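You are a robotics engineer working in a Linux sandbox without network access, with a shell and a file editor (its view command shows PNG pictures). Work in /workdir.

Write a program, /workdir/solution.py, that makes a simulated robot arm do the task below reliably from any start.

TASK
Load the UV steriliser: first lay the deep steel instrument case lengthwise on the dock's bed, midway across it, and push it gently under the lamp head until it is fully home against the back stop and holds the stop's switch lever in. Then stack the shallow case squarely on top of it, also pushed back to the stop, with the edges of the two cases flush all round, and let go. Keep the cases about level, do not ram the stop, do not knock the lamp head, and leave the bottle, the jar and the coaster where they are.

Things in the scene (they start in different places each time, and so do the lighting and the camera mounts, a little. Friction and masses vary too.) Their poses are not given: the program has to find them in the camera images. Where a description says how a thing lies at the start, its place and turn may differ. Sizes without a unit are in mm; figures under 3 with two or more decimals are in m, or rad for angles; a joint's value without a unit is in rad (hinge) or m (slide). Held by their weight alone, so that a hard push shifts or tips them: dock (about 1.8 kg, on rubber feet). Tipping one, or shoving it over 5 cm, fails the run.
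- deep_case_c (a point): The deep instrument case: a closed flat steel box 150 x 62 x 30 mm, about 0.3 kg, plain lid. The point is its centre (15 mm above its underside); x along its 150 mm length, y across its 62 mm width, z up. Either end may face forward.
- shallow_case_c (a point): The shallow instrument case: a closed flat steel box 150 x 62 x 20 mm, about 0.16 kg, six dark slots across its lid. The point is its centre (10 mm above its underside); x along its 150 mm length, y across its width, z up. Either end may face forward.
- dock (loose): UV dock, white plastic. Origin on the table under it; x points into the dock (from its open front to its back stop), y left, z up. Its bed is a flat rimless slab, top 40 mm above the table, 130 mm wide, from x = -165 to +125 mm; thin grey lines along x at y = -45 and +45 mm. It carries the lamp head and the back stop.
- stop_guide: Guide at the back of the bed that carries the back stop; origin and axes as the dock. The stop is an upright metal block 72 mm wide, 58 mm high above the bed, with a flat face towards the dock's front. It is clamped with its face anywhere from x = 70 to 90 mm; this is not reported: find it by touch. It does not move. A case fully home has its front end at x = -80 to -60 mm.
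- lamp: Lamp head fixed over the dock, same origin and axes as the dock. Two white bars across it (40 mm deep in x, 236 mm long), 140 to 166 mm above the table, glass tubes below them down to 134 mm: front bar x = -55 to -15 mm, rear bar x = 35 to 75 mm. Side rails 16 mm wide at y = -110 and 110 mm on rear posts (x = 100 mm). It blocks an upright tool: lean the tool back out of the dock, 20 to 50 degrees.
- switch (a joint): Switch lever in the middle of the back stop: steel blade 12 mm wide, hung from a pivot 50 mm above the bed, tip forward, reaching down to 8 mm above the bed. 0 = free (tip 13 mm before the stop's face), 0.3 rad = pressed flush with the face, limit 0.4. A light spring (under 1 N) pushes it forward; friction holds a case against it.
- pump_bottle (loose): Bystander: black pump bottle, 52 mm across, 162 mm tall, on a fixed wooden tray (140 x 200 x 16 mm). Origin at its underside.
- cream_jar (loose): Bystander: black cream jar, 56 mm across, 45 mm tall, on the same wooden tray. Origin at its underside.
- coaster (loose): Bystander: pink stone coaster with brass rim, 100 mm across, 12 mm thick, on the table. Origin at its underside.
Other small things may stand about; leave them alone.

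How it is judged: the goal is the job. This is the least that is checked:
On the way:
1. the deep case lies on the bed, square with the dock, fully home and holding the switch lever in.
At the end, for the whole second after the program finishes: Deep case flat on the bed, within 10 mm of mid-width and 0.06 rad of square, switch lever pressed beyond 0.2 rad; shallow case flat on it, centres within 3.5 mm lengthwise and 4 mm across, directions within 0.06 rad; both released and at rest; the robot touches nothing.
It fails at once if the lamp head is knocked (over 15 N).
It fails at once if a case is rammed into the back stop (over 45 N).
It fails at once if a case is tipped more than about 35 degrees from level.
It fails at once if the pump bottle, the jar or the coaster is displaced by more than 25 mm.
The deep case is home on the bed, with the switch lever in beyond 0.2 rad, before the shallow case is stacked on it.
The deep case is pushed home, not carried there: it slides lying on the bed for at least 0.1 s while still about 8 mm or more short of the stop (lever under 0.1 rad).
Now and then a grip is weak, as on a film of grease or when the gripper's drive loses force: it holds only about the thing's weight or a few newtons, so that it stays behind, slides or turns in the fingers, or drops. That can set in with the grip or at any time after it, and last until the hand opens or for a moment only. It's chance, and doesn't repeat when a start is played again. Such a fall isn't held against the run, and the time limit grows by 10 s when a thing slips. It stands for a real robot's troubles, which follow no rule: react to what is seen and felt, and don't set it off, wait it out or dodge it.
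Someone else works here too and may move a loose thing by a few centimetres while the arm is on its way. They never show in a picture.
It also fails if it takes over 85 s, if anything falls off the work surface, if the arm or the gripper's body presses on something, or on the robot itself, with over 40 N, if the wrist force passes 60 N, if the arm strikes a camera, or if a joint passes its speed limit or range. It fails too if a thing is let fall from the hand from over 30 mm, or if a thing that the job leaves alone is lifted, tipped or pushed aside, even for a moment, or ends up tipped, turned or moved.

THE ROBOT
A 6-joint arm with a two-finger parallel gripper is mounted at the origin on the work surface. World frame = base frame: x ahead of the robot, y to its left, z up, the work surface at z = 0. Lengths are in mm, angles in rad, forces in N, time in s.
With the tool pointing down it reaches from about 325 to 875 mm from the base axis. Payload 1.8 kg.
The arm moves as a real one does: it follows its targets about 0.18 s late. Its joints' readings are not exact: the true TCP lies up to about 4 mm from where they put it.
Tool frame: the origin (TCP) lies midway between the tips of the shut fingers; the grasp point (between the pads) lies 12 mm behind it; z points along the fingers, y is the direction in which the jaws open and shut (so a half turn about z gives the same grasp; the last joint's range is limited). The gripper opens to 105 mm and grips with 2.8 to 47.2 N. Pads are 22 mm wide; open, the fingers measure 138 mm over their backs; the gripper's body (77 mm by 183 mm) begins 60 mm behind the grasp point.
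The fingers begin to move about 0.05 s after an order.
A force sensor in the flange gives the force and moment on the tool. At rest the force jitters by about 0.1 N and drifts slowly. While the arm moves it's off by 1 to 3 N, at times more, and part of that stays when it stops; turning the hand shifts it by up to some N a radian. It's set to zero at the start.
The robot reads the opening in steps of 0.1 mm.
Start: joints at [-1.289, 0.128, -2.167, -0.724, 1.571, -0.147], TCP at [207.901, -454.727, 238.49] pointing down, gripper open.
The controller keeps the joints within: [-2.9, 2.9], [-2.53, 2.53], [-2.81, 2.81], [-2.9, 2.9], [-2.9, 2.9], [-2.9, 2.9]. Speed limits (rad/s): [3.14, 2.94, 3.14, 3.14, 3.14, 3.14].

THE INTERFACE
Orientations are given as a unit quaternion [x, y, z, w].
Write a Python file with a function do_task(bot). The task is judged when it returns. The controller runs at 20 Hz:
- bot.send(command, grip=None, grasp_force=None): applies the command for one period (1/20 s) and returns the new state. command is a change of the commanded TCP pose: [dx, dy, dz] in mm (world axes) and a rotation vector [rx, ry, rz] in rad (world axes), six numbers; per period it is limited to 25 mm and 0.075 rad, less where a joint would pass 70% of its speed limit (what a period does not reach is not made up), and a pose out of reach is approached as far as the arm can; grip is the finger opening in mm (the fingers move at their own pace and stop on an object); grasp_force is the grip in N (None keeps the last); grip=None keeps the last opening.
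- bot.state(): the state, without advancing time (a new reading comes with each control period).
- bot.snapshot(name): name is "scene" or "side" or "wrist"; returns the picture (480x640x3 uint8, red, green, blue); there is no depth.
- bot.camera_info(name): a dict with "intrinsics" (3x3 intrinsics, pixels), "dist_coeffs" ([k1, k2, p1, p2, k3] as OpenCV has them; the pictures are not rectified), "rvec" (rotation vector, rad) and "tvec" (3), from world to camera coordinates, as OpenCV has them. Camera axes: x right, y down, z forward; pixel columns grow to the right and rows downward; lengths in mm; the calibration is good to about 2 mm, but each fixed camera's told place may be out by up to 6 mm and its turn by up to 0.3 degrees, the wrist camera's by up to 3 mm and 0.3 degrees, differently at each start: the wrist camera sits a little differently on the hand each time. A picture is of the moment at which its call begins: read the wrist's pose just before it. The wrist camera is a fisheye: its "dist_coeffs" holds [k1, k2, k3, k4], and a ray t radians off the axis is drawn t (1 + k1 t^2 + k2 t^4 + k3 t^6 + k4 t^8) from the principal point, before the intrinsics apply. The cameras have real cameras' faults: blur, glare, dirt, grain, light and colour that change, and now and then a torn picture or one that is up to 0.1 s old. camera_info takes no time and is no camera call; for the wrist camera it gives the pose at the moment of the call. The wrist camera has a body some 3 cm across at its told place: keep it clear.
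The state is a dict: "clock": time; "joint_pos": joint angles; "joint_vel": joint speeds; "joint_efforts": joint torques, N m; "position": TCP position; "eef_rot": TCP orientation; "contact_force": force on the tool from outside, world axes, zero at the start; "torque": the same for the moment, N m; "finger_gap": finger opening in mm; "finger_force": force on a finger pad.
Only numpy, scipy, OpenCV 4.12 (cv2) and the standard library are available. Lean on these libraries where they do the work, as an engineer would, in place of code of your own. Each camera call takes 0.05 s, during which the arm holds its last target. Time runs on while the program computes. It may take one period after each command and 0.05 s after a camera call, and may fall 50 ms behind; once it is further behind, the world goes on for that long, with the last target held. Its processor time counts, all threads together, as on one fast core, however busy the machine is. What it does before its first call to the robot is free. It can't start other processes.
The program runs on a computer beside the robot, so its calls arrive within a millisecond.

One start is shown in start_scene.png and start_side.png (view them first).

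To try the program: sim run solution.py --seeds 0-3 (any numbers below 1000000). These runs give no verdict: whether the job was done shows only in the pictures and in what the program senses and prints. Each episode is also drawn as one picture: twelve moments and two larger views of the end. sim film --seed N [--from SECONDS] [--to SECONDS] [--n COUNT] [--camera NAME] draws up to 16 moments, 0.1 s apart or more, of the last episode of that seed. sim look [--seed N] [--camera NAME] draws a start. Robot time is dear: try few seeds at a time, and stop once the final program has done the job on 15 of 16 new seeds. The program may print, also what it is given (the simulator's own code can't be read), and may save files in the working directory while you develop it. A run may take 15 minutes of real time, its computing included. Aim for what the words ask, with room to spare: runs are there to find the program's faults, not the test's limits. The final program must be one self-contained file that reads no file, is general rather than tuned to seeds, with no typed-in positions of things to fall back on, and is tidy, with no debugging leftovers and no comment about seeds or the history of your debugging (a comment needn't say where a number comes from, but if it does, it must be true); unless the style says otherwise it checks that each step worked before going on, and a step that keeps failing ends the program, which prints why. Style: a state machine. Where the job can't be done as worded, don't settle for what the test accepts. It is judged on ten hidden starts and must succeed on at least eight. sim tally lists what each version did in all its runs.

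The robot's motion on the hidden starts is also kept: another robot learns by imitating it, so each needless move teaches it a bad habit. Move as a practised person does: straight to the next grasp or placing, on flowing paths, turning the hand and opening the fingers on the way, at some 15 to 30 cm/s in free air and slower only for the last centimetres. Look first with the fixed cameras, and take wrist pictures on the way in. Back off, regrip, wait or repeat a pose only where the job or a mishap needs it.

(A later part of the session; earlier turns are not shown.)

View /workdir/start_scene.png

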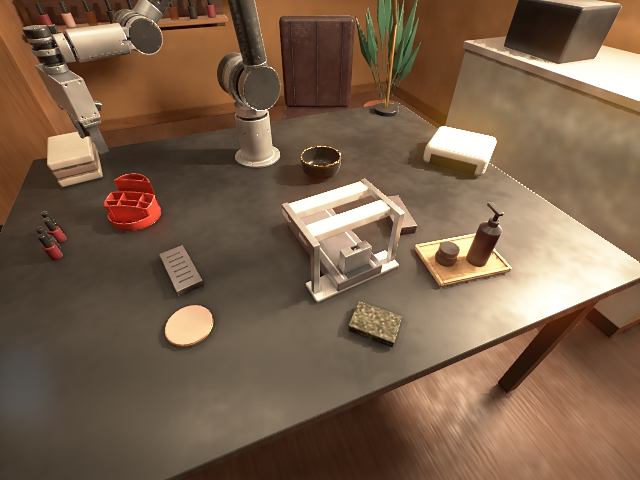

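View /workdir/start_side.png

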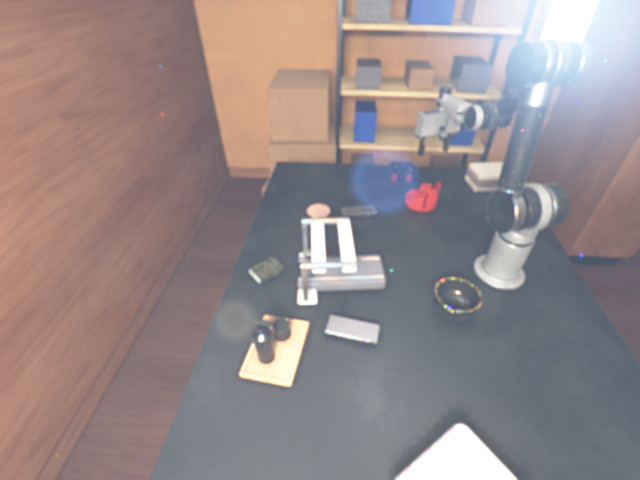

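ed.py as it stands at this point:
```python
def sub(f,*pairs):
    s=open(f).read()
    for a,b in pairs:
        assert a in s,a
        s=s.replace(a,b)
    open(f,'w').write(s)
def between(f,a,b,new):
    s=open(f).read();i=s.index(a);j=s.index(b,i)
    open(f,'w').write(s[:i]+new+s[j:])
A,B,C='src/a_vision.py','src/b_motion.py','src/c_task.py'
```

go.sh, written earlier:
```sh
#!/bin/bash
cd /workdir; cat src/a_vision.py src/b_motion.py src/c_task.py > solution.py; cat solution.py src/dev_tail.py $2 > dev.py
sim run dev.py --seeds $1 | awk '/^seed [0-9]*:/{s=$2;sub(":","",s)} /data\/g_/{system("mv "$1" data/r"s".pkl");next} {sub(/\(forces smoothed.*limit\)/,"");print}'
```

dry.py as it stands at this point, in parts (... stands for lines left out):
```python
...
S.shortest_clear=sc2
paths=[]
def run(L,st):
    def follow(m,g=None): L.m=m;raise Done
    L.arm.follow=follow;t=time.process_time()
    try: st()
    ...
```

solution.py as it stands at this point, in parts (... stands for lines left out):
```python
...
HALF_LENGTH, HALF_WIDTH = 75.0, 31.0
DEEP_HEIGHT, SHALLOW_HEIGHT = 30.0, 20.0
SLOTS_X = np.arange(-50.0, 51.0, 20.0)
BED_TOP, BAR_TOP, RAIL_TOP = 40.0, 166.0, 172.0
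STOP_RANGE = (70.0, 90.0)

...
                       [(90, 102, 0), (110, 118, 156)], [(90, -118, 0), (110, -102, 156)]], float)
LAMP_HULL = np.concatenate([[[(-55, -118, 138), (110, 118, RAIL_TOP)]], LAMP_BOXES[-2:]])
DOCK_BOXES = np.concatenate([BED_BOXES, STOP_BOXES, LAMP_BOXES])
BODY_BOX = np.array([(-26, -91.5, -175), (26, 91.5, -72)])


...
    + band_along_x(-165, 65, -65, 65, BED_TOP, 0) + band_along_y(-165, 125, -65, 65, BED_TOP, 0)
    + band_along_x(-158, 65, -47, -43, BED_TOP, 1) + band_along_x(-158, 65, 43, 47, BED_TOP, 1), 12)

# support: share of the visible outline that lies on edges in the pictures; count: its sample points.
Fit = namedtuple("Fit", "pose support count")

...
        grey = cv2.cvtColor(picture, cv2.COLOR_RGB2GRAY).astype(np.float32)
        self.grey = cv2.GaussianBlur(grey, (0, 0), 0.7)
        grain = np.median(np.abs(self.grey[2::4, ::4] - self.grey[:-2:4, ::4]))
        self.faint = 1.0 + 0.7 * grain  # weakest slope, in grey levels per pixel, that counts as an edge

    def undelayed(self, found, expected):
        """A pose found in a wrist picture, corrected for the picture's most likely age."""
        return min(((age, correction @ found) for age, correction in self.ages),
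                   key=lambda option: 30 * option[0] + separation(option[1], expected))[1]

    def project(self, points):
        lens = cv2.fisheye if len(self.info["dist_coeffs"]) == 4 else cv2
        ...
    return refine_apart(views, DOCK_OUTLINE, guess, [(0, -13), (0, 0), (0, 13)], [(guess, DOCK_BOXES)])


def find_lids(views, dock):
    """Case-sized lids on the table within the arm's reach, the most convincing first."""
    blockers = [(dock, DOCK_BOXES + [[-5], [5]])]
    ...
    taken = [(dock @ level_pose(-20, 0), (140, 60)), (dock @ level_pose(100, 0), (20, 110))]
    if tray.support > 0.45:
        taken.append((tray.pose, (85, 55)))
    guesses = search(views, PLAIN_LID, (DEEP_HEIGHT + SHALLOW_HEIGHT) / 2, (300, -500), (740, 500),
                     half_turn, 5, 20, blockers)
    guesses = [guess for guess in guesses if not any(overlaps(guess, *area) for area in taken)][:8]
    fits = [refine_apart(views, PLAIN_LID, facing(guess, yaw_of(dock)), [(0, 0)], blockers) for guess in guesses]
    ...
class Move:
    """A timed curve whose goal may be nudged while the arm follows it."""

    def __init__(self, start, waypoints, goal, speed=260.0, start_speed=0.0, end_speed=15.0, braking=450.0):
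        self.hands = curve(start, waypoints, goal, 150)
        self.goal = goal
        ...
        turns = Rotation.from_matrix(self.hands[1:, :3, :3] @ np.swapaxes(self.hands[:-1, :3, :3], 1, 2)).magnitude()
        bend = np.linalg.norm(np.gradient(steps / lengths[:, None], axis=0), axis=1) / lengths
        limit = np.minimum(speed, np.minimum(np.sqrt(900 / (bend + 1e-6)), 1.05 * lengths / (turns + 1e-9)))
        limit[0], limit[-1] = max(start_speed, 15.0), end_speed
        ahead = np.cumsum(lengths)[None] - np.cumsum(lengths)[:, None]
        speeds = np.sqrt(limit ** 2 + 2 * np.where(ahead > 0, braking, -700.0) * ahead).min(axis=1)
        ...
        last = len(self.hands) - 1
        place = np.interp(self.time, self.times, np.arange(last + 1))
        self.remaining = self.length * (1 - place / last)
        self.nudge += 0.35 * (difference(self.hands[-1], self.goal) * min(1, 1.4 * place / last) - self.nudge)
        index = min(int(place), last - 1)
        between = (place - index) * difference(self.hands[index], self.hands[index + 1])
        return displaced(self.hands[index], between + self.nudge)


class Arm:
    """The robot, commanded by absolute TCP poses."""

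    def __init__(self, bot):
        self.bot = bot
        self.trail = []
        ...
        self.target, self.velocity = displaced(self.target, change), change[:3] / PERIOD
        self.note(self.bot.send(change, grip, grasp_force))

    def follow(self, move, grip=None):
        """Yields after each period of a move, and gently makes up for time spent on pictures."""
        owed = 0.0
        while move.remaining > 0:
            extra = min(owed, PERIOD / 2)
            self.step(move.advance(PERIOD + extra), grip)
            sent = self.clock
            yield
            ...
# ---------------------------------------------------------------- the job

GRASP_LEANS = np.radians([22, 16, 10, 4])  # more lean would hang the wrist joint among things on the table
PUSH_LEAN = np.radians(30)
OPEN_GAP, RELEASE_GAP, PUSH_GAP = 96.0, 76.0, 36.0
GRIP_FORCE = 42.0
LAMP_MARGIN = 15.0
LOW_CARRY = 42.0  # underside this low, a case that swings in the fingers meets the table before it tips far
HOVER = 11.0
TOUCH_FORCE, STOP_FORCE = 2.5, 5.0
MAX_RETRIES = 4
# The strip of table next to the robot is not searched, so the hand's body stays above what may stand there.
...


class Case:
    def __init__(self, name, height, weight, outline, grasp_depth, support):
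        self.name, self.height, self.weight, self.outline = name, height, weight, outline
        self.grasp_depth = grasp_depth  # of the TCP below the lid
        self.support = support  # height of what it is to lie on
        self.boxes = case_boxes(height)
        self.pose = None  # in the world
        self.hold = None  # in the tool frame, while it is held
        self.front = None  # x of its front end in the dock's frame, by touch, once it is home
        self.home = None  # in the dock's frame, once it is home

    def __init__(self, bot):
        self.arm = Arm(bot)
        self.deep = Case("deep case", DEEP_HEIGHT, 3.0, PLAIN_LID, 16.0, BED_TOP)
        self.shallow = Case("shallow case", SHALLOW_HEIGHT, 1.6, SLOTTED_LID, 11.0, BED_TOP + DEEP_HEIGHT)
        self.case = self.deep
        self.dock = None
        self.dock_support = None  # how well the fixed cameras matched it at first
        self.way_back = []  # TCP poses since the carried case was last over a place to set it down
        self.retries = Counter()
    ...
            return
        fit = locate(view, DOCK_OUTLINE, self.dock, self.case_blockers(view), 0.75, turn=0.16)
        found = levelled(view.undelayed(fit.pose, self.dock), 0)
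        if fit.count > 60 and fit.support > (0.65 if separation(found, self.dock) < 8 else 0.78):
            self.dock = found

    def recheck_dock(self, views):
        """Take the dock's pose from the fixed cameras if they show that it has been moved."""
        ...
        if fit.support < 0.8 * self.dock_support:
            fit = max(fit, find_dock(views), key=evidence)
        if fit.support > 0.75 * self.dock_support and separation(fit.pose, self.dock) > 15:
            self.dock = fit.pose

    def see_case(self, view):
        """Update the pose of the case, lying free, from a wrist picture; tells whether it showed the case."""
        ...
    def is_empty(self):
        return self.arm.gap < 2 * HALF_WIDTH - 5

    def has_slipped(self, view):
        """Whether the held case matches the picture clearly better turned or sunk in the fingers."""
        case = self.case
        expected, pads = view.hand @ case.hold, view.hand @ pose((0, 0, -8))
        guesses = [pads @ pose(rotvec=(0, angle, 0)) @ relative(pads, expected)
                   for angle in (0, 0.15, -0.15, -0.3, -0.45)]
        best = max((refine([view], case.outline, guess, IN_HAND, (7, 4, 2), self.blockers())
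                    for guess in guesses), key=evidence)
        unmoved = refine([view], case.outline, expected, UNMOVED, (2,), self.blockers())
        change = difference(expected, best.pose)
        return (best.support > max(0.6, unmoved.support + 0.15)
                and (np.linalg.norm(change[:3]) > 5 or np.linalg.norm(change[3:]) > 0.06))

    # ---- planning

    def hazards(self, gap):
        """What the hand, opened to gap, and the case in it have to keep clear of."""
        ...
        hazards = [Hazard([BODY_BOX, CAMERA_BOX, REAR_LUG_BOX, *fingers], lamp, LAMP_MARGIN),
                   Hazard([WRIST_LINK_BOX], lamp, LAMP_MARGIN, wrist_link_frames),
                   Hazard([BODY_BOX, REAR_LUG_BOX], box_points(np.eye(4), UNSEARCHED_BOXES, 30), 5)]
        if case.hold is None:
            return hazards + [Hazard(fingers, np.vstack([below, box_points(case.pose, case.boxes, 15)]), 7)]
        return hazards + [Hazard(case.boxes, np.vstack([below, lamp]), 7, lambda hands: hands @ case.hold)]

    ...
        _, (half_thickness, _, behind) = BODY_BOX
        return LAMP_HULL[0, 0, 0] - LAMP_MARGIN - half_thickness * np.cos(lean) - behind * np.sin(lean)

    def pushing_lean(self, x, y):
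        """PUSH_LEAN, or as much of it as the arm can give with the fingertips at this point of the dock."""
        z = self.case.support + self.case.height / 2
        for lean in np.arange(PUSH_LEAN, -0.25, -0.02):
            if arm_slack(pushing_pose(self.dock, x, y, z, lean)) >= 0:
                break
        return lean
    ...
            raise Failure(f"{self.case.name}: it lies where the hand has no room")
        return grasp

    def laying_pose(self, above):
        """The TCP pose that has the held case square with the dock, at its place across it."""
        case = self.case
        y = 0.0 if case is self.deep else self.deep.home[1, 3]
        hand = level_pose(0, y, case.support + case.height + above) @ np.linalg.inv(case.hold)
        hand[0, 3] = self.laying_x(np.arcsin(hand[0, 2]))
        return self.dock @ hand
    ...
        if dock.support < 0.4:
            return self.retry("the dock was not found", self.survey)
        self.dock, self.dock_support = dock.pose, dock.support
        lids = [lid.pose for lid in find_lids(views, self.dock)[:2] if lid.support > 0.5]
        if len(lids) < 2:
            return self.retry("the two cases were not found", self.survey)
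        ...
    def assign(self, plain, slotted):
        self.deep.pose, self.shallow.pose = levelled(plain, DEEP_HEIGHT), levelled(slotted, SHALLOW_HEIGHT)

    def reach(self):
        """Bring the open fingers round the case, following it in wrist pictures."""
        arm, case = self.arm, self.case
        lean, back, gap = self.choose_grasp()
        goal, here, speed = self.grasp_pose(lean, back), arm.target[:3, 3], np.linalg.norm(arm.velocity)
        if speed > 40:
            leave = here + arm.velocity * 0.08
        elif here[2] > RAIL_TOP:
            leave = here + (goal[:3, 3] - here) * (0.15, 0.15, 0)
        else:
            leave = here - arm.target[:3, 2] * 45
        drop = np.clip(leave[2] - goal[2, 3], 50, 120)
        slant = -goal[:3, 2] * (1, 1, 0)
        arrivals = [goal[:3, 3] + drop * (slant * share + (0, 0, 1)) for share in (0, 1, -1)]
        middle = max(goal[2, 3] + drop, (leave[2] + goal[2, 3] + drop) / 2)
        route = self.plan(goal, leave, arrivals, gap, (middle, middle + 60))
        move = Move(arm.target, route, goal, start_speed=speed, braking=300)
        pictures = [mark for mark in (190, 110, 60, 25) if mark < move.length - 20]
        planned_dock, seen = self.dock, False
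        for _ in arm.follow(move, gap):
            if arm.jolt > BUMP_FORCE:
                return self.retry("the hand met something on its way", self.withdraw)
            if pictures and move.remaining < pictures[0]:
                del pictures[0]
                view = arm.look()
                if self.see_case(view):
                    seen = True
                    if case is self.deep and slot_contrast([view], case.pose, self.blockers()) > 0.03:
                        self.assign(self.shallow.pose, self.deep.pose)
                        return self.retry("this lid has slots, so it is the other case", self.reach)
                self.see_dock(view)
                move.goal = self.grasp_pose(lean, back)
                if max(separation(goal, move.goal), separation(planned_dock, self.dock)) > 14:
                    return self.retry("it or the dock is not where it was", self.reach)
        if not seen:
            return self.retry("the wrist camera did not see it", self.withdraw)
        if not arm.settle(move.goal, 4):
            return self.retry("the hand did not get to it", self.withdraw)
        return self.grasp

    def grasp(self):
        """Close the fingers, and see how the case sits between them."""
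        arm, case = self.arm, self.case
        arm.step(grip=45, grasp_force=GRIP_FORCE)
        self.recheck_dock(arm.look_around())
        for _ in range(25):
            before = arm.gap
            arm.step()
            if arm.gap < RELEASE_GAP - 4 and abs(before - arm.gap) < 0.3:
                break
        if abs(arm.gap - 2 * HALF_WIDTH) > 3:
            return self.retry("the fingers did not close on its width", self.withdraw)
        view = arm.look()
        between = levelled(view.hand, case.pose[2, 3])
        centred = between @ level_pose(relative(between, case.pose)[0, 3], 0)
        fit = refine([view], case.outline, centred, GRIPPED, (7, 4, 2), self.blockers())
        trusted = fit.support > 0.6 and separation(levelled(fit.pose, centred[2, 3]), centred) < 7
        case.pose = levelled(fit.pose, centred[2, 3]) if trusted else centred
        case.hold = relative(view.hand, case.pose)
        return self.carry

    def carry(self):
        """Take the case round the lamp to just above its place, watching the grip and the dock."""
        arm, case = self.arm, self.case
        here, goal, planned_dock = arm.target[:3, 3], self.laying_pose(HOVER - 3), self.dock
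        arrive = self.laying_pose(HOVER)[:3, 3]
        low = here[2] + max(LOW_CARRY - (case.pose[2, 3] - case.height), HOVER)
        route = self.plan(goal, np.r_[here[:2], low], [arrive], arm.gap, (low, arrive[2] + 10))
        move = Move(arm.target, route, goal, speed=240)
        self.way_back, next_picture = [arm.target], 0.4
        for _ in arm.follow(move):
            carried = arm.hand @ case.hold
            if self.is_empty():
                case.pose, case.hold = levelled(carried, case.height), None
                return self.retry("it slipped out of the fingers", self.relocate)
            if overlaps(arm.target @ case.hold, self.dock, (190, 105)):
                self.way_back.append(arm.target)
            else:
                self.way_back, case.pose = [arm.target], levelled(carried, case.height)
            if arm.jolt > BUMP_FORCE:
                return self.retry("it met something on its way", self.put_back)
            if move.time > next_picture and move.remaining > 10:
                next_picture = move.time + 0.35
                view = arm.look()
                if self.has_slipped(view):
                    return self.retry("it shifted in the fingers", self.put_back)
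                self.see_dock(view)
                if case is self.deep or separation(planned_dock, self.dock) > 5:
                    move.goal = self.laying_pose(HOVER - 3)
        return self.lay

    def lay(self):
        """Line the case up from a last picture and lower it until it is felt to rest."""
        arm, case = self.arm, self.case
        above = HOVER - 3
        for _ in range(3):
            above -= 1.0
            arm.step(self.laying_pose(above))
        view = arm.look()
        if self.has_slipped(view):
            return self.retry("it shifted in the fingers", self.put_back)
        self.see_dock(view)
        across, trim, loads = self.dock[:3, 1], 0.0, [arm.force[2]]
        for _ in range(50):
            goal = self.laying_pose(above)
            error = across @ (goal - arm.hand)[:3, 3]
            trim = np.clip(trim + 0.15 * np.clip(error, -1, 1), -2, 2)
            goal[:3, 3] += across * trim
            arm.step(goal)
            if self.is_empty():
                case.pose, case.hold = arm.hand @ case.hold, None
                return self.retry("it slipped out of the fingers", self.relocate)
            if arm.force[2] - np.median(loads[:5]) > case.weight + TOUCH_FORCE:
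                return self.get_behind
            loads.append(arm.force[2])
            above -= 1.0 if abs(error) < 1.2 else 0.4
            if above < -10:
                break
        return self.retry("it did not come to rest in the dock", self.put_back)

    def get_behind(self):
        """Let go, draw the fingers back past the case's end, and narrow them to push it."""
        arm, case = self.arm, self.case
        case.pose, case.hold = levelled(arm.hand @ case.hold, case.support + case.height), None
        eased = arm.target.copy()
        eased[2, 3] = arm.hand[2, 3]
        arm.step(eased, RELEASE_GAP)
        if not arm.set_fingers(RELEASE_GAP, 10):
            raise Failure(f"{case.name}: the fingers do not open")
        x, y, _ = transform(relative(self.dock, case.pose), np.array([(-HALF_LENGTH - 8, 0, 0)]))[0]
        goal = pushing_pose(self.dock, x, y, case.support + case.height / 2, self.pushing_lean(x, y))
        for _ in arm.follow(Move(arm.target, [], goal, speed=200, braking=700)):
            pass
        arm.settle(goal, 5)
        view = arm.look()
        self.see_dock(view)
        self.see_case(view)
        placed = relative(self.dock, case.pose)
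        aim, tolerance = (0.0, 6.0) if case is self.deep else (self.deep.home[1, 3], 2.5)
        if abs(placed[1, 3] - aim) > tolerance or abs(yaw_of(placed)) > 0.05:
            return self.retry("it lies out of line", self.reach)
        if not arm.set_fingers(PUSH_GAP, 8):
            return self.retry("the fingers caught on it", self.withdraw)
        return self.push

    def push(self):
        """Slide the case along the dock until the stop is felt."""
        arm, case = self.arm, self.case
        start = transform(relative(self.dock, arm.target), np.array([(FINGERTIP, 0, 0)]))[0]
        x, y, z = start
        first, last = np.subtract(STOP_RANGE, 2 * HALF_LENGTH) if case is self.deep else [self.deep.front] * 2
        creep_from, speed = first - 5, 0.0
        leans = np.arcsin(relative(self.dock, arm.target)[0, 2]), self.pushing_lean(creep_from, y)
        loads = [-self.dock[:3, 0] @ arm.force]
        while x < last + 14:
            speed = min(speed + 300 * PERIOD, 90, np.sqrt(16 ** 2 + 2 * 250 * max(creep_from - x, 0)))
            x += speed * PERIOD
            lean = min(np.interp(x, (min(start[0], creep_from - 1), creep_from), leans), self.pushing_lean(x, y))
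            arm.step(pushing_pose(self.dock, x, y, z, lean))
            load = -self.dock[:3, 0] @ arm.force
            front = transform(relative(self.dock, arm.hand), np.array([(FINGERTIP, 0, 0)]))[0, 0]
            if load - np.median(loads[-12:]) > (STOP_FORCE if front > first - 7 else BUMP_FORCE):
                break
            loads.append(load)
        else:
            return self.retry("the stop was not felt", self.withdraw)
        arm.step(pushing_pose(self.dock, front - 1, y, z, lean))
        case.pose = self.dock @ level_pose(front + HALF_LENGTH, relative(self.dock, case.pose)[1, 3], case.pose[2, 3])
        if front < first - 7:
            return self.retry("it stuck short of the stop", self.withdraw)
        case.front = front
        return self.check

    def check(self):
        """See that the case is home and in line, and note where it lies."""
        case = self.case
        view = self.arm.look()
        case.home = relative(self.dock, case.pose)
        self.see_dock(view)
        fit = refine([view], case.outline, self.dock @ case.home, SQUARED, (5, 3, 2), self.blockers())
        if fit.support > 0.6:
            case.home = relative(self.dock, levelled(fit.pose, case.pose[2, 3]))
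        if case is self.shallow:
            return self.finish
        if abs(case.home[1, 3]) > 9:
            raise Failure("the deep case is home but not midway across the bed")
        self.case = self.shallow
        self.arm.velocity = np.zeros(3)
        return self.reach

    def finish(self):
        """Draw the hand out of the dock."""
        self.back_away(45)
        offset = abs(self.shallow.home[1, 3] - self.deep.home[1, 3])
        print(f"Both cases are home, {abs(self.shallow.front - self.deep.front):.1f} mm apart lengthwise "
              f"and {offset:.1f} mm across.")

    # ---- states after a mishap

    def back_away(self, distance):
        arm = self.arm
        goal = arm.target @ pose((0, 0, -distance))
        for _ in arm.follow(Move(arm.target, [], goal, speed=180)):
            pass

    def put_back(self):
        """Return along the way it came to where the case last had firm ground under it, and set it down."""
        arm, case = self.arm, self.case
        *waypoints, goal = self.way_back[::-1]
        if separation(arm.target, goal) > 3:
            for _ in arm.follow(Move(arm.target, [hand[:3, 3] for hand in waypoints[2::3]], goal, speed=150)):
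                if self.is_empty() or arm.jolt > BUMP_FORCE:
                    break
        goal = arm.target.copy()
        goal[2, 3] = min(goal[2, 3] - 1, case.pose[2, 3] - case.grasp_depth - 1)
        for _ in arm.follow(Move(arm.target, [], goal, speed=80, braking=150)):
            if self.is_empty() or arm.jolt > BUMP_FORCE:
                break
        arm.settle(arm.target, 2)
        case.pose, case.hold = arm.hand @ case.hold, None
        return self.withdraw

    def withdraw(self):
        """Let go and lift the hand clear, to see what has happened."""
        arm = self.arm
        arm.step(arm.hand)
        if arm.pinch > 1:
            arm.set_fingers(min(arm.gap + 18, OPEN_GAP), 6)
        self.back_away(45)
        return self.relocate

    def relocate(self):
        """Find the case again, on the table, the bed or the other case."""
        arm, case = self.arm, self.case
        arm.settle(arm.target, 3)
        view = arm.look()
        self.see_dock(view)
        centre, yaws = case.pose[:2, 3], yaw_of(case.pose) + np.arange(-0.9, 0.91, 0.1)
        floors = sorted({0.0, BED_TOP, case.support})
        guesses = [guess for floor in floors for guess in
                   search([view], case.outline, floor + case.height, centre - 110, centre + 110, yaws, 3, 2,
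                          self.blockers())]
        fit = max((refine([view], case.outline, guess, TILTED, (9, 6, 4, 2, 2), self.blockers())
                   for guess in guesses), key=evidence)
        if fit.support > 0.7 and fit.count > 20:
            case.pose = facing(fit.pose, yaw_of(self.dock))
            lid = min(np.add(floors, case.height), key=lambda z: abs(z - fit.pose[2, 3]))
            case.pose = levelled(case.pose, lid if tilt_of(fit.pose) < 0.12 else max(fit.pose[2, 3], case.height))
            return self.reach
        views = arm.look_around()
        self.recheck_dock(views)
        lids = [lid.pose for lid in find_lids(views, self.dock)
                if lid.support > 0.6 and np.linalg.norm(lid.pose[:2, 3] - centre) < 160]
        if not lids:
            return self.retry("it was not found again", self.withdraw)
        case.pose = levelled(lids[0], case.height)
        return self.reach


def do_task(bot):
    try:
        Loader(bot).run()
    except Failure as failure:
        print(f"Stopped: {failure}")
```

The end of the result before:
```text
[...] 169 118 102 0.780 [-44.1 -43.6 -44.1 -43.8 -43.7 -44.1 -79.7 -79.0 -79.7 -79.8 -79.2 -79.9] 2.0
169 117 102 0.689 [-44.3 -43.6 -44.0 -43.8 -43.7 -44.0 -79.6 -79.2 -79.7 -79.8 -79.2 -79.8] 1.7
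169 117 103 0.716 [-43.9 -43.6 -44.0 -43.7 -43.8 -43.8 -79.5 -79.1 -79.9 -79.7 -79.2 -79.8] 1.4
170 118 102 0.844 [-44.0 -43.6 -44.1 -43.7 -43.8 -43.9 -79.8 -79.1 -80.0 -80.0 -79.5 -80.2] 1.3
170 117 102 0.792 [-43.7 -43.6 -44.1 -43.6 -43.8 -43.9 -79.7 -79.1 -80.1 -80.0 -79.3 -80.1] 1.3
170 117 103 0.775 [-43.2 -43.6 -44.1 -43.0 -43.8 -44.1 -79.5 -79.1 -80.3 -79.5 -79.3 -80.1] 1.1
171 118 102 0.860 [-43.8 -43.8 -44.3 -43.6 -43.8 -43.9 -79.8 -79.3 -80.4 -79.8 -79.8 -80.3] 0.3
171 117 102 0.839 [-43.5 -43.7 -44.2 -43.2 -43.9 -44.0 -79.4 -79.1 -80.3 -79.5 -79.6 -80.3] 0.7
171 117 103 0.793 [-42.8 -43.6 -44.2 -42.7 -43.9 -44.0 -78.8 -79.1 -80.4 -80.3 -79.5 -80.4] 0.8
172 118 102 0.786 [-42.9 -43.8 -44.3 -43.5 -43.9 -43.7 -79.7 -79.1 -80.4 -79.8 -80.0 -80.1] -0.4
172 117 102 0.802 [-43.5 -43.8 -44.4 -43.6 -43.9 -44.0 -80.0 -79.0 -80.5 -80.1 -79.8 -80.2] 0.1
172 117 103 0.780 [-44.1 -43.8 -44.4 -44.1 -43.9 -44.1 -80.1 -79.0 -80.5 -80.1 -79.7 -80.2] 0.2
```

```bash
cd /workdir; python3 - <<'E'
from ed import *
sub(A,("40.0, 166.0, 172.0","40.0, 166.0, 170.5"),("self.faint = 1.0 + 0.7 * grain","self.faint = 0.7 + 0.7 * grain"),
('''        """A pose found in a wrist picture, corrected for the picture's most likely age."""
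        return min(((age, correction @ found) for age, correction in self.ages),
                   key=lambda option: 30 * option[0] + separation(option[1], expected))[1]
''','''        """A pose found in a wrist picture, corrected if the picture's being old explains its surprise."""
        _, best = min(((age, correction @ found) for age, correction in self.ages),
                      key=lambda option: 30 * option[0] + separation(option[1], expected))
        return best if separation(best, expected) < 7 else found
'''))
between(A,"def find_lids(","    guesses = search(views, PLAIN_LID",'''def find_tray(views, dock):
    """The bystanders' tray, or None."""
    blockers = [(dock, DOCK_SHADE)]
    guess, = search(views, TRAY_OUTLINE, 0, (300, -600), (900, 600), HALF_TURN, 9, 1, blockers)
    fit = refine_apart(views, TRAY_OUTLINE, guess, [(0, 0)], blockers)
    return fit.pose if fit.support > 0.45 else None


def find_lids(views, dock, tray):
    """Case-sized lids on the table within the arm's reach, the most convincing first."""
    blockers = [(dock, DOCK_SHADE)]
    taken = [(dock @ level_pose(-20, 0), (140, 60)), (dock @ level_pose(100, 0), (25, 118))]
    if tray is not None:
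        taken.append((tray, (85, 55)))
''')
sub(A,("half_turn, 5, 20","HALF_TURN, 5, 20"),
("BODY_BOX =","DOCK_SHADE = DOCK_BOXES + [[-5], [5]]  # what it may hide, given the doubt about its pose\nTRAY_BOXES = np.array([[(-100, -70, 0), (100, 70, 16)], [(-75, -35, 45), (75, 35, 180)]], float)  # and its load\nBODY_BOX ="),
("# support: share","HALF_TURN = np.radians(np.arange(-90, 90, 7.5))\n\n# support: share"))
sub(B,("limit[0], limit[-1] = max(start_speed, 15.0), end_speed","limit[0], limit[-1] = max(start_speed, np.sqrt(350 * lengths[0])), np.sqrt(braking * lengths[-1] / 2)"),
(" end_speed=15.0,",""),
("self.nudge += 0.35 *","self.nudge += 0.25 *"),
('''        return displaced(self.hands[index], between + self.nudge)
''','''        return displaced(self.hands[index], between + self.nudge)

    def rest(self):
        """Poses along what is left of the move, as nudged towards its goal."""
        hands = self.hands[self.times > self.time][::-4]
        return np.array([displaced(hand, difference(self.hands[-1], self.goal)) for hand in hands] + [self.goal])
'''),
("def follow(self, move, grip=None):","def follow(self, move, grip=None, grip_delay=0.0):"),
("self.step(move.advance(PERIOD + extra), grip)","self.step(move.advance(PERIOD + extra), grip if move.time > grip_delay else None)"))

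sub(C,("        self.dock_support = None","        self.dock_is_sure = False  # once it is, small differences between pictures no longer shift it\n        self.tray = None\n        self.dock_support = None"),
('''        if fit.count > 60 and fit.support > (0.65 if separation(found, self.dock) < 8 else 0.78):
            self.dock = found
''','''        moved = separation(found, self.dock) > 7
        if fit.count > 60 and fit.support > (0.78 if moved else 0.62) and (moved or not self.dock_is_sure):
            self.dock, self.dock_is_sure = found, False
'''),
("            self.dock = fit.pose\n","            self.dock, self.dock_is_sure = fit.pose, False\n"),
("        lids = [lid.pose for lid in find_lids(views, self.dock)[:2]","        self.tray = find_tray(views, self.dock)\n        lids = [lid.pose for lid in find_lids(views, self.dock)[:2]"),
("find_lids(views, self.dock)","find_lids(views, self.dock, self.tray)"),
("PUSH_LEAN = np.radians(30)","PUSH_LEAN, STRAIGHTEN_LEAN = np.radians([30, 35])"))
between(C,"    def has_slipped(","    # ---- planning",'''    def has_slipped(self, view):
        """Whether the held case matches the picture clearly better turned or sunk in the fingers."""
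        case, blockers = self.case, [(self.dock, DOCK_SHADE[len(BED_BOXES):])]
        expected, pads = view.hand @ case.hold, view.hand @ pose((0, 0, -8))
        unmoved = refine([view], case.outline, expected, UNMOVED, (2,), blockers)
        in_full_view = unmoved.count > 0.9 * view.sees(transform(expected, case.outline.points), []).sum()
        if unmoved.count < 12 or unmoved.support > (0.8 if in_full_view else 0.4):
            return False
        guesses = [pads @ pose(rotvec=(0, angle, 0)) @ relative(pads, expected)
                   for angle in (0, 0.15, -0.15, -0.3, -0.45)]
        best = max((refine([view], case.outline, guess, IN_HAND, (9, 5, 2), blockers)
                    for guess in guesses), key=evidence)
        return best.support > max(0.7, unmoved.support + 0.17) and separation(expected, best.pose) > 4.5

''')
sub(C,('''        if case.hold is None:
            return hazards''','''        if self.tray is not None:
            tray = box_points(self.tray, TRAY_BOXES, 45)
            hazards.append(Hazard([BODY_BOX, CAMERA_BOX], tray, 5))
            below = np.vstack([below, tray])
        if case.hold is None:
            return hazards'''),
('''    def laying_pose(self, above):
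        """The TCP pose that has the held case square with the dock, at its place across it."""
        case = self.case
        y = 0.0 if case is self.deep else self.deep.home[1, 3]
        hand = level_pose(0, y, case''','''    def aim(self):
        """Where across the dock the case belongs."""
        return 0.0 if self.case is self.deep else self.deep.home[1, 3]

    def fingertips(self, hand):
        """The fingertips' leading edge in the dock's frame."""
        return relative(self.dock, hand @ pose((FINGERTIP, 0, 0)))[:3, 3]

    def steer(self, goal):
        """One step along the dock, working against the sideways error that joint friction causes."""
        across = self.dock[:3, 1]
        error = across @ (goal - self.arm.hand)[:3, 3]
        self.arm.step(pose(across * np.clip(0.9 * error, -3, 3)) @ goal)
        return error

    def laying_pose(self, above):
        """The TCP pose that has the held case square with the dock, at its place across it."""
        case = self.case
        hand = level_pose(0, self.aim(), case'''))
between(C,"    def reach(self):","def do_task",'''    def reach(self):
        """Bring the open fingers round the case, following it in wrist pictures."""
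        arm, case = self.arm, self.case
        lean, back, gap = self.choose_grasp()
        goal, here, speed = self.grasp_pose(lean, back), arm.target[:3, 3], np.linalg.norm(arm.velocity)
        in_dock = here[2] < RAIL_TOP and separation(arm.target, goal) > 100 and speed < 20
        if in_dock:
            leave = here - arm.target[:3, 2] * 45
        else:
            leave = here + (arm.velocity * 0.08 if speed > 40 else (goal[:3, 3] - here) * (0.15, 0.15, 0))
        drop = np.clip(leave[2] - goal[2, 3], 45, 120)
        slant = -goal[:3, 2] * (1, 1, 0)
        arrivals = [goal[:3, 3] + drop * (slant * share + (0, 0, 1)) for share in (0, 1, -1)]
        middle = max(goal[2, 3] + drop, (leave[2] + goal[2, 3] + drop) / 2)
        route = self.plan(goal, leave, arrivals, gap, (middle, middle + 60))
        move = Move(arm.target, route, goal, start_speed=speed, braking=300)
        pictures = [mark for mark in (190, 100, 35) if mark < move.length]
        planned_dock = self.dock
        for _ in arm.follow(move, gap, grip_delay=0.45 if in_dock else 0.0):
            if arm.jolt > BUMP_FORCE:
                return self.retry("the hand met something on its way", self.withdraw)
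            if pictures and move.remaining < pictures[0]:
                del pictures[0]
                view = arm.look()
                seen = self.see_case(view)
                if seen and case is self.deep and slot_contrast([view], case.pose, self.blockers()) > 0.03:
                    self.assign(self.shallow.pose, self.deep.pose)
                    return self.retry("this lid has slots, so it is the other case", self.reach)
                if not seen and move.remaining > 12:
                    pictures = sorted(pictures + [move.remaining * 0.7], reverse=True)[:3]
                self.see_dock(view)
                last_goal, move.goal = move.goal, self.grasp_pose(lean, back)
                too_late = separation(last_goal, move.goal) > 11 and move.remaining < 60
                changed = max(separation(goal, move.goal), separation(planned_dock, self.dock)) > 6
                if too_late or changed and slack(move.rest(), self.hazards(gap)) < -6:
                    return self.retry("things are not where they were, so the path is planned anew", self.reach)
        if arm.clock - case.seen_at > 1.5:
            return self.retry("the wrist camera did not see it", self.withdraw)
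        if not arm.settle(move.goal, 4):
            return self.retry("the hand did not get to it", self.withdraw)
        return self.grasp

    def close_fingers(self):
        """Wait for the closing fingers to stop; tells whether they stopped on a case's width."""
        for _ in range(25):
            before = self.arm.gap
            self.arm.step(grip=CLOSED_GAP, grasp_force=GRIP_FORCE)
            if self.arm.gap < RELEASE_GAP - 4 and abs(before - self.arm.gap) < 0.3:
                break
        return abs(self.arm.gap - 2 * HALF_WIDTH) < 3

    def grasp(self):
        """Close the fingers, and see how the case sits between them."""
        arm, case = self.arm, self.case
        arm.step(grip=CLOSED_GAP, grasp_force=GRIP_FORCE)
        self.recheck_dock(arm.look_around())
        if not self.close_fingers():
            return self.retry("the fingers did not close on its width", self.withdraw)
        view = arm.look()
        between = levelled(view.hand, case.pose[2, 3])
        centred = between @ level_pose(relative(between, case.pose)[0, 3], 0)
        fit = refine([view], case.outline, centred, GRIPPED, (7, 4, 2), self.blockers())
        found = levelled(fit.pose, centred[2, 3])
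        case.pose = found if fit.support > 0.6 and separation(found, centred) < 7 else centred
        case.hold = relative(view.hand, case.pose)
        return self.carry

    def carry(self):
        """Take the case round the lamp to just above its place, watching the grip and the dock."""
        arm, case = self.arm, self.case
        here, goal = arm.target[:3, 3], self.laying_pose(HOVER)
        arrive = self.laying_pose(HOVER + 5)[:3, 3]
        low = here[2] + max(LOW_CARRY - (case.pose[2, 3] - case.height), HOVER + 5)
        route = self.plan(goal, np.r_[here[:2], low], [arrive], arm.gap, (low, arrive[2] + 10))
        move = Move(arm.target, route, goal, speed=240)
        self.way_back, next_picture = [arm.target], 0.45
        for _ in arm.follow(move):
            if overlaps(arm.target @ case.hold, self.dock, (190, 115)):
                self.way_back.append(arm.target)
            else:
                self.way_back, case.pose = [arm.target], levelled(arm.hand @ case.hold, case.height)
            if self.is_empty():
                return self.retry("it slipped out of the fingers", self.turn_back)
            if arm.jolt > BUMP_FORCE:
                return self.retry("it met something on its way", self.put_back)
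            if move.time > next_picture and move.remaining > 25:
                next_picture = move.time + 0.35
                view = arm.look()
                if self.has_slipped(view):
                    return self.retry("it shifted in the fingers", self.put_back)
                self.see_dock(view)
                move.goal = self.laying_pose(HOVER)
        return self.lay

    def lay(self):
        """Lower the case, in line with the dock, until it is felt to rest."""
        arm, case = self.arm, self.case
        above, loads = HOVER, [arm.force[2]]
        while above > -12:
            error = self.steer(self.laying_pose(above))
            if self.is_empty():
                return self.retry("it slipped out of the fingers", self.turn_back)
            height = (arm.hand - self.laying_pose(0))[2, 3]
            if height < 4 and arm.force[2] - np.median(loads[:6]) > case.weight + TOUCH_FORCE:
                return self.get_behind
            if arm.jolt > BUMP_FORCE:
                break
            if height < -4:  # it gave way in the fingers; the next picture will show how it lies
                return self.get_behind
            loads.append(arm.force[2])
            above -= 0.9 if abs(error) < 1.2 or above > 3 else 0.3
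        return self.retry("it did not come to rest in the dock", self.put_back)

    def get_behind(self):
        """Let go, draw the fingers back past the case's end, see how it lies, and narrow them to push it."""
        arm, case = self.arm, self.case
        case.pose, case.hold = levelled(arm.hand @ case.hold, case.support + case.height), None
        arm.step(pose((0, 0, (arm.hand - arm.target)[2, 3])) @ arm.target, RELEASE_GAP)
        if not arm.set_fingers(RELEASE_GAP, 11):
            raise Failure(f"{case.name}: the fingers do not open")
        x, y, _ = relative(self.dock, case.pose @ level_pose(-HALF_LENGTH - 9, 0))[:3, 3]
        goal = pushing_pose(self.dock, x, y, case.push_height, self.pushing_lean(x, y))
        for _ in arm.follow(Move(arm.target, [], goal, speed=200, braking=700)):
            if arm.jolt > BUMP_FORCE and separation(arm.hand, goal) < 40:
                return self.retry("the hand met something on its way", self.withdraw)
        for _ in range(12):
            if self.fingertips(arm.hand)[0] < x + 7:
                break
            arm.step(goal)
        if not arm.set_fingers(PUSH_GAP, 20):
            return self.retry("the fingers caught on it", self.withdraw)
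        view = arm.look()
        self.see_dock(view)
        self.dock_is_sure = True
        self.see_case(view)
        placed = relative(self.dock, case.pose)
        if abs(placed[1, 3] - self.aim()) > case.tolerance + 1 or abs(yaw_of(placed)) > 0.06:
            return self.retry("it lies out of line", self.straighten)
        return self.push

    def push(self):
        """Slide the case along the dock until the stop is felt; the fingertips' friction keeps it in line."""
        arm, case = self.arm, self.case
        start = self.fingertips(arm.target)
        x, y, z = start
        middle, case_y, _ = relative(self.dock, case.pose)[:3, 3]
        correction = np.clip(self.aim() - case_y, -2.5, 2.5)
        first, last = np.subtract(STOP_RANGE, 2 * HALF_LENGTH) if case is self.deep else [self.deep.front] * 2
        creep_from, speed, touch_y = first - 5, 0.0, None
        leans = np.arcsin(relative(self.dock, arm.target)[0, 2]), self.pushing_lean(creep_from, y)
        loads = [-self.dock[:3, 0] @ arm.force]
        while x < last + 14:
            speed = min(speed + 300 * PERIOD, 80, np.sqrt(CREEP_SPEED ** 2 + 2 * 200 * max(creep_from - x, 0)))
            x += speed * PERIOD
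            lean = min(np.interp(x, (min(start[0], creep_from - 1), creep_from), leans), self.pushing_lean(x, y))
            self.steer(pushing_pose(self.dock, x, y, z, lean))
            load, (front, hand_y, _) = -self.dock[:3, 0] @ arm.force, self.fingertips(arm.hand)
            if touch_y is None and front > middle - HALF_LENGTH:
                touch_y = hand_y
            if touch_y is not None:
                y += np.clip(touch_y + correction - y, -0.25, 0.25)
            if load - np.median(loads[-12:]) > (STOP_FORCE if front > first - 7 else BUMP_FORCE):
                break
            loads.append(load)
        else:
            return self.retry("the stop was not felt", self.withdraw)
        arm.step(pushing_pose(self.dock, front - 3, hand_y, z, lean))
        case_y += 0.0 if touch_y is None else hand_y - touch_y
        case.pose = self.dock @ level_pose(front + HALF_LENGTH, case_y, case.pose[2, 3])
        if front < first - (7 if case is self.deep else 3.5):
            return self.retry("it stuck short of the stop", self.withdraw)
        case.front = front
        return self.check

    def check(self):
        """See that the case is home and in line, and note where it lies."""
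        case = self.case
        view = self.arm.look()
        fit = refine([view], case.outline, case.pose, SQUARED, (5, 3, 2), self.blockers())
        if fit.support > 0.7:
            case.pose = levelled(fit.pose, case.pose[2, 3])
        home = relative(self.dock, case.pose)
        if abs(home[1, 3] - self.aim()) > case.tolerance:
            return self.retry("it lies out of line", self.straighten)
        case.home = home
        if case is self.shallow:
            return self.finish
        self.case, self.arm.velocity = self.shallow, np.zeros(3)
        return self.reach

    def finish(self):
        """Draw the hand out of the dock."""
        arm = self.arm
        self.go([], pose(self.dock[:3, :3] @ (-30, 0, 25)) @ arm.target, speed=150)
        offset = abs(self.shallow.home[1, 3] - self.deep.home[1, 3])
        print(f"Both cases are home, {abs(self.shallow.front - self.deep.front):.1f} mm apart lengthwise "
              f"and {offset:.1f} mm across.")

    def go(self, waypoints, goal, grip=None, **pace):
        """A move that stops if the hand meets something; tells whether it got there."""
        arm = self.arm
        move = Move(arm.target, waypoints, goal, **pace)
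        for _ in arm.follow(move, grip):
            if arm.jolt > BUMP_FORCE and move.time > 0.4:
                arm.step(arm.hand)
                return False
        return arm.settle(goal, 4)

    # ---- states after a mishap

    def put_back(self):
        """Return along the way it came to where the case last had firm ground under it, and set it down."""
        arm, case = self.arm, self.case
        goal = self.way_back[0].copy()
        waypoints = [hand[:3, 3] for hand in self.way_back[::6][::-1]]
        goal[2, 3] = case.pose[2, 3] - case.grasp_depth
        move = Move(arm.target, waypoints, goal, speed=180, braking=200)
        for _ in arm.follow(move):
            if self.is_empty():
                return self.turn_back
            if arm.jolt > BUMP_FORCE and move.time > 0.4:
                break
        arm.settle(arm.target, 3)
        case.pose, case.hold = arm.hand @ case.hold, None
        return self.withdraw

    def turn_back(self):
        """Go back over the place where the case left the fingers."""
        arm, case = self.arm, self.case
        lost_at = arm.trail[0][1]
        case.pose, case.hold = lost_at @ case.hold, None
        goal = pose((0, 0, max(65 - lost_at[2, 3], 15))) @ lost_at @ pose((0, 0, -10))
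        self.go([], goal, OPEN_GAP, speed=200)
        return self.relocate

    def withdraw(self):
        """Let go and lift the hand clear, to see what has happened."""
        arm = self.arm
        arm.step(arm.hand)
        if arm.gap > CLOSED_GAP:
            arm.set_fingers(min(max(arm.gap + 10, RELEASE_GAP + 4), OPEN_GAP), 8)
        goals = [pose((x, y, 45)) @ arm.target for x, y in ((0, 0), (-20, 0), (0, 20), (0, -20), (20, 0))]
        hazards = self.hazards(arm.gap)
        self.go([], max(goals, key=lambda goal: min(slack(goal[None], hazards), 0)), speed=180)
        return self.relocate

    def relocate(self):
        """Find the case again, on the table, the bed or the other case."""
        arm, case = self.arm, self.case
        view = arm.look()
        self.see_dock(view)
        centre, yaws = case.pose[:2, 3], yaw_of(case.pose) + np.arange(-0.8, 0.81, 0.1)
        lids = np.unique([0.0, BED_TOP, case.support]) + case.height
        if not overlaps(case.pose, self.dock, (230, 150)):
            lids = lids[:1]
        guesses = [guess for z in lids for guess in
                   search([view], case.outline, z, centre - 100, centre + 100, yaws, 3, 3, self.blockers())]
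        fits = [refine([view], case.outline, guess, spread, (9, 6, 4, 2), self.blockers())
                for guess in guesses for spread in (LEVEL, TILTED)]
        fit = max(fits, key=lambda fit: evidence(fit) - 0.3 * (tilt_of(fit.pose) > 0.01))
        if fit.support > 0.75 and fit.count > 24:
            z = lids[np.argmin(np.abs(lids - fit.pose[2, 3]))] if tilt_of(fit.pose) < 0.15 else fit.pose[2, 3]
            case.pose, case.seen_at = levelled(facing(fit.pose, yaw_of(self.dock)), max(z, case.height)), arm.clock
            return self.straighten if z == lids[-1] > case.height else self.reach
        views = arm.look_around()
        self.recheck_dock(views)
        near = [lid.pose for lid in find_lids(views, self.dock, self.tray)
                if lid.support > 0.6 and np.linalg.norm(lid.pose[:2, 3] - centre) < 160]
        if near:
            case.pose = levelled(near[0], case.height)
            return self.reach
        return self.retry("it was not found again", self.stand_back)

    def stand_back(self):
        """Take the wrist camera higher and further out of the dock, from where it sees under the lamp."""
        x, y, z = self.fingertips(self.arm.target)
        goals = [pushing_pose(self.dock, x - back, y, min(z + 25, 170), lean)
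                 for back in (60, 30, 0) for lean in GRASP_LEANS]
        hazards = self.hazards(self.arm.gap)
        self.go([], max(goals, key=lambda goal: min(slack(goal[None], hazards), 0)), speed=180)
        return self.relocate

    def straighten(self):
        """Pinch the case, lying in the dock, near its front end and slide it into line short of the stop."""
        arm, case = self.arm, self.case
        end = case.pose @ level_pose(-HALF_LENGTH, 0, case.push_height - case.pose[2, 3])
        end_x, end_y, _ = relative(self.dock, end)[:3, 3]
        lean = self.pushing_lean(end_x, end_y, STRAIGHTEN_LEAN)
        reach_in = min(32, self.laying_x(lean) + FINGERTIP - end_x - 90 * abs(yaw_of(relative(self.dock, end))))
        if reach_in < 8:
            raise Failure(f"{case.name}: it lies askew too far under the lamp")
        pinch = pushing_pose(end, reach_in, 0, 3, lean)
        behind = self.fingertips(arm.hand)[2] < case.pose[2, 3]
        poised = pushing_pose(end, -6, 0, 3, lean) if behind else pinch @ pose((0, 0, -40))
        arrived = self.go([], poised, speed=150) and arm.set_fingers(OPEN_GAP, 10) and self.go([], pinch, speed=100)
        if not (arrived and self.close_fingers()):
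            return self.retry("the fingers did not close on its width", self.withdraw)
        between = levelled(arm.hand, case.pose[2, 3])
        case.hold = relative(arm.hand, between @ level_pose(*relative(between, case.pose)[:2, 3]))
        home_end = STOP_RANGE[0] - 2 * HALF_LENGTH if case is self.deep else self.deep.front
        lined_up = level_pose(min(end_x, home_end - 22) + HALF_LENGTH, self.aim(), case.pose[2, 3])
        goal = self.dock @ lined_up @ np.linalg.inv(case.hold)
        self.go([], goal, speed=60)
        arm.settle(goal, 1.5)
        return self.get_behind


''')
sub(C,('''    def pushing_lean(self, x, y):
        """PUSH_LEAN, or as much of it as the arm can give with the fingertips at this point of the dock."""
        z = self.case.support + self.case.height / 2
        for lean in np.arange(PUSH_LEAN, -0.25, -0.02):
            if arm_slack(pushing_pose(self.dock, x, y, z, lean)) >= 0:''','''    def pushing_lean(self, x, y, wanted=PUSH_LEAN):
        """As much of the wanted lean as the arm can give with the fingertips at this point of the dock."""
        for lean in np.arange(wanted, -0.25, -0.02):
            if arm_slack(pushing_pose(self.dock, x, y, self.case.push_height, lean)) >= 0:'''),
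("OPEN_GAP, RELEASE_GAP, PUSH_GAP = 96.0, 76.0, 36.0","OPEN_GAP, RELEASE_GAP, CLOSED_GAP, PUSH_GAP = 96.0, 78.0, 45.0, 36.0"),
("TOUCH_FORCE, STOP_FORCE = 2.5, 5.0","TOUCH_FORCE, STOP_FORCE = 1.0, 5.0\nCREEP_SPEED = 16.0"),("HOVER = 11.0","HOVER = 7.0"),
("grasp_depth, support):","grasp_depth, support, tolerance):"),
("        self.boxes = case_boxes(height)\n","        self.tolerance = tolerance  # for its place across the dock\n        self.push_height = support + height / 2\n        self.boxes = case_boxes(height)\n"),
("        self.hold = None  #","        self.seen_at = -np.inf  # when the wrist camera last saw it lying free\n        self.hold = None  #"),
("16.0, BED_TOP)","16.0, BED_TOP, 6.0)"),("BED_TOP + DEEP_HEIGHT)","BED_TOP + DEEP_HEIGHT, 2.6)"))
E
cat src/a_vision.py src/b_motion.py src/c_task.py > solution.py; sed -i 's/def follow(m,g=None):/def follow(m,g=None,**k):/' dry.py; OMP_NUM_THREADS=1 python3 dry.py | sed -E 's/ L ?[0-9]+ T[0-9.]+ cpu/ /g' | awk 'NR==10||NR==12||NR>19'; ./go.sh 0-3
```

```text
 9 0.50 y -388 l22 b -3 g96 [sp  10 0.02] [sp   1 0.01] y  241 l22 b 21 g96 [sp   1 0.02] [sp   1 0.03]
11 0.47 y  169 l22 b  9 g96 [sp   1 0.11] [sp   1 0.05] y -206 l22 b  5 g96 [sp  -2 0.16] [sp   1 0.02]
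19 0.46 y -265 l22 b 13 g96 [sp   2 0.02] [sp   1 0.10] y  296 l22 b 13 g96 [sp   1 0.02] [sp   1 0.03]
20 0.46 y -233 l22 b -3 g96 [sp  10 0.02] [sp   1 0.02] y  186 l22 b 29 g82 [sp   1 0.02] [sp   1 0.01]
21 0.47 y  262 l22 b 17 g96 [sp   1 0.03] [sp   1 0.01] y -378 l22 b 21 g96 [sp   1 0.01] [sp   1 0.01]
22 0.48 y -192 l22 b 29 g96 [sp   1 0.03] [sp   1 0.02] y  338 l22 b 13 g96 [sp   1 0.02] [sp   1 0.03]
23 0.47 y -358 l22 b -3 g96 [sp  10 0.02] [sp   1 0.01] y  327 l22 b  1 g96 [sp   1 0.01] [sp   1 0.01]
24 0.48 y  374 l22 b -3 g96 [sp   7 0.04] [sp   1 0.01] y -353 l22 b 21 g96 [sp   1 0.01] [sp   1 0.01]
25 0.48 y  232 l22 b 29 g96 [sp   1 0.24] [sp   1 0.01] y -364 l22 b 13 g96 [sp   1 0.01] [sp   0 0.03]
26 0.48 y -195 l22 b -3 g96 [sp  10 0.02] [sp   1 0.01] y  206 l22 b  1 g96 [sp   1 0.01] [sp   1 0.01]
27 0.48 y -361 l22 b -3 g96 [sp   2 0.02] [sp   1 0.10] y  199 l22 b 21 g96 [sp   1 0.01] [sp   1 0.01]
28 0.48 y  435 l22 b -3 g96 [sp   9 0.04] [sp   1 0.01] y -398 l22 b 13 g96 [sp   1 0.01] [sp   1 0.04]
29 0.47 y  215 l22 b  9 g96 [sp   8 0.12] [sp   1 0.08] y -330 l22 b  1 g96 [sp   1 0.02] [sp   1 0.04]
30 0.47 y  222 l22 b -3 g96 [sp   2 0.02] [sp   1 0.01] y -396 l22 b 21 g96 [sp   1 0.01] [sp   1 0.01]
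31 0.47 y -259 l22 b -3 g96 [sp  10 0.02] [sp   1 0.01] y  359 l16 b 21 g96 [sp   1 0.03] [sp   1 0.01]
32 0.47 y  341 l 4 b -3 g96 [sp   1 0.15] [sp   1 0.12] y -337 l22 b  1 g96 [sp   1 0.02] [sp   1 0.02]
33 0.48 y  366 l22 b -3 g96 [sp   6 0.03] [sp   1 0.01] y -315 l22 b 21 g96 [sp   1 0.08] [sp   1 0.09]
34 0.48 y -287 l22 b -3 g96 [sp  10 0.02] [sp   1 0.01] y  346 l22 b 13 g96 [sp   1 0.01] [sp   1 0.01]
35 0.46 y -225 l22 b -3 g96 [sp  10 0.02] [sp   1 0.01] y  185 l22 b  1 g96 [sp   1 0.01] [sp   1 0.02]
seed 0: ran (25.87 s, 1.32 s of it while the program computed)
  peaks : {'wrist_N': 8.9, 'joint_speed': 0.52}
  printed:
    4.8 s, deep case: the wrist camera did not see it
    16.4 s, shallow case: the wrist camera did not see it
    Both cases are home, 0.6 mm apart lengthwise and 0.8 mm across.
    survey@0.0 reach@0.1 withdraw@4.8 relocate@5.5 reach@5.5 grasp@6.4 carry@6.8 lay@8.7 get_behind@9.7 push@11.1 check@14.3 reach@14.4 withdraw@16.4 relocate@17.2 reach@17.3 grasp@18.3 carry@18.7 lay@20.3 get_behind@20.9 push@22.1 check@23.7 finish@23.8
    deep case touch -54.0 seen [-55.1   0.5]; shallow case touch -53.3 seen [-53.3  -0.3]; 
seed 1: ran (23.42 s, 1.07 s of it while the program computed)
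  peaks : {'wrist_N': 7.45, 'joint_speed': 0.53}
  printed:
    3.2 s, deep case: the wrist camera did not see it
    12.2 s, shallow case: things are not where they were, so the path is planned anew
    13.6 s, shallow case: the wrist camera did not see it
    Both cases are home, 0.8 mm apart lengthwise and 0.2 mm across.
    survey@0.0 reach@0.1 withdraw@3.2 relocate@3.9 reach@4.0 grasp@4.9 carry@5.3 lay@7.2 get_behind@7.8 push@9.1 check@11.1 reach@11.1 reach@12.2 withdraw@13.6 relocate@14.3 reach@14.4 grasp@15.7 carry@16.1 lay@17.6 get_behind@18.5 push@19.7 check@21.3 finish@21.3
    deep case touch -74.4 seen [-74.9   0.5]; shallow case touch -73.6 seen [-74.5   0.7]; 
seed 2: ran (24.27 s, 0.88 s of it while the program computed)
  peaks : {'wrist_N': 10.99, 'joint_speed': 0.5}; upsets: ['deep_case was moved 19 mm at 2.0 s']
  printed:
    3.1 s, deep case: the wrist camera did not see it
    14.2 s, shallow case: the wrist camera did not see it
    Both cases are home, 0.6 mm apart lengthwise and 0.5 mm across.
    survey@0.0 reach@0.1 withdraw@3.1 relocate@3.8 reach@3.8 grasp@4.7 carry@5.0 lay@7.3 get_behind@7.9 push@9.3 check@11.8 reach@11.8 withdraw@14.2 relocate@14.9 reach@14.9 grasp@15.8 carry@16.2 lay@18.2 get_behind@19.3 push@20.5 check@22.1 finish@22.1
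    deep case touch -65.9 seen [-67.    1.4]; shallow case touch -65.3 seen [-66.3   0.9]; 
seed 3: ran (27.92 s, 1.12 s of it while the program computed)
  peaks : {'wrist_N': 8.2, 'joint_speed': 0.52}; upsets: ['deep_case was moved 25 mm at 3.1 s']
  printed:
    4.8 s, deep case: the wrist camera did not see it
    15.1 s, shallow case: the wrist camera did not see it
    20.7 s, shallow case: it lies out of line
    Both cases are home, 4.2 mm apart lengthwise and 0.8 mm across.
    survey@0.0 reach@0.1 withdraw@4.8 relocate@5.5 reach@5.6 grasp@6.4 carry@6.8 lay@9.2 get_behind@9.9 push@11.3 check@13.0 reach@13.0 withdraw@15.1 relocate@15.8 reach@15.9 grasp@16.8 carry@17.2 lay@18.7 get_behind@19.3 straighten@20.7 get_behind@22.9 push@24.0 check@25.8 finish@25.8
    deep case touch -80.0 seen [-79.2  -0.1]; shallow case touch -75.7 seen [-75.1  -0.9]; 
seed 0 drawn, picture: /workdir/pics/film_45_0.png
seed 1 drawn, picture: /workdir/pics/film_45_1.png
seed 2 drawn, picture: /workdir/pics/film_45_2.png
seed 3 drawn, picture: /workdir/pics/film_45_3.png
4 run
```

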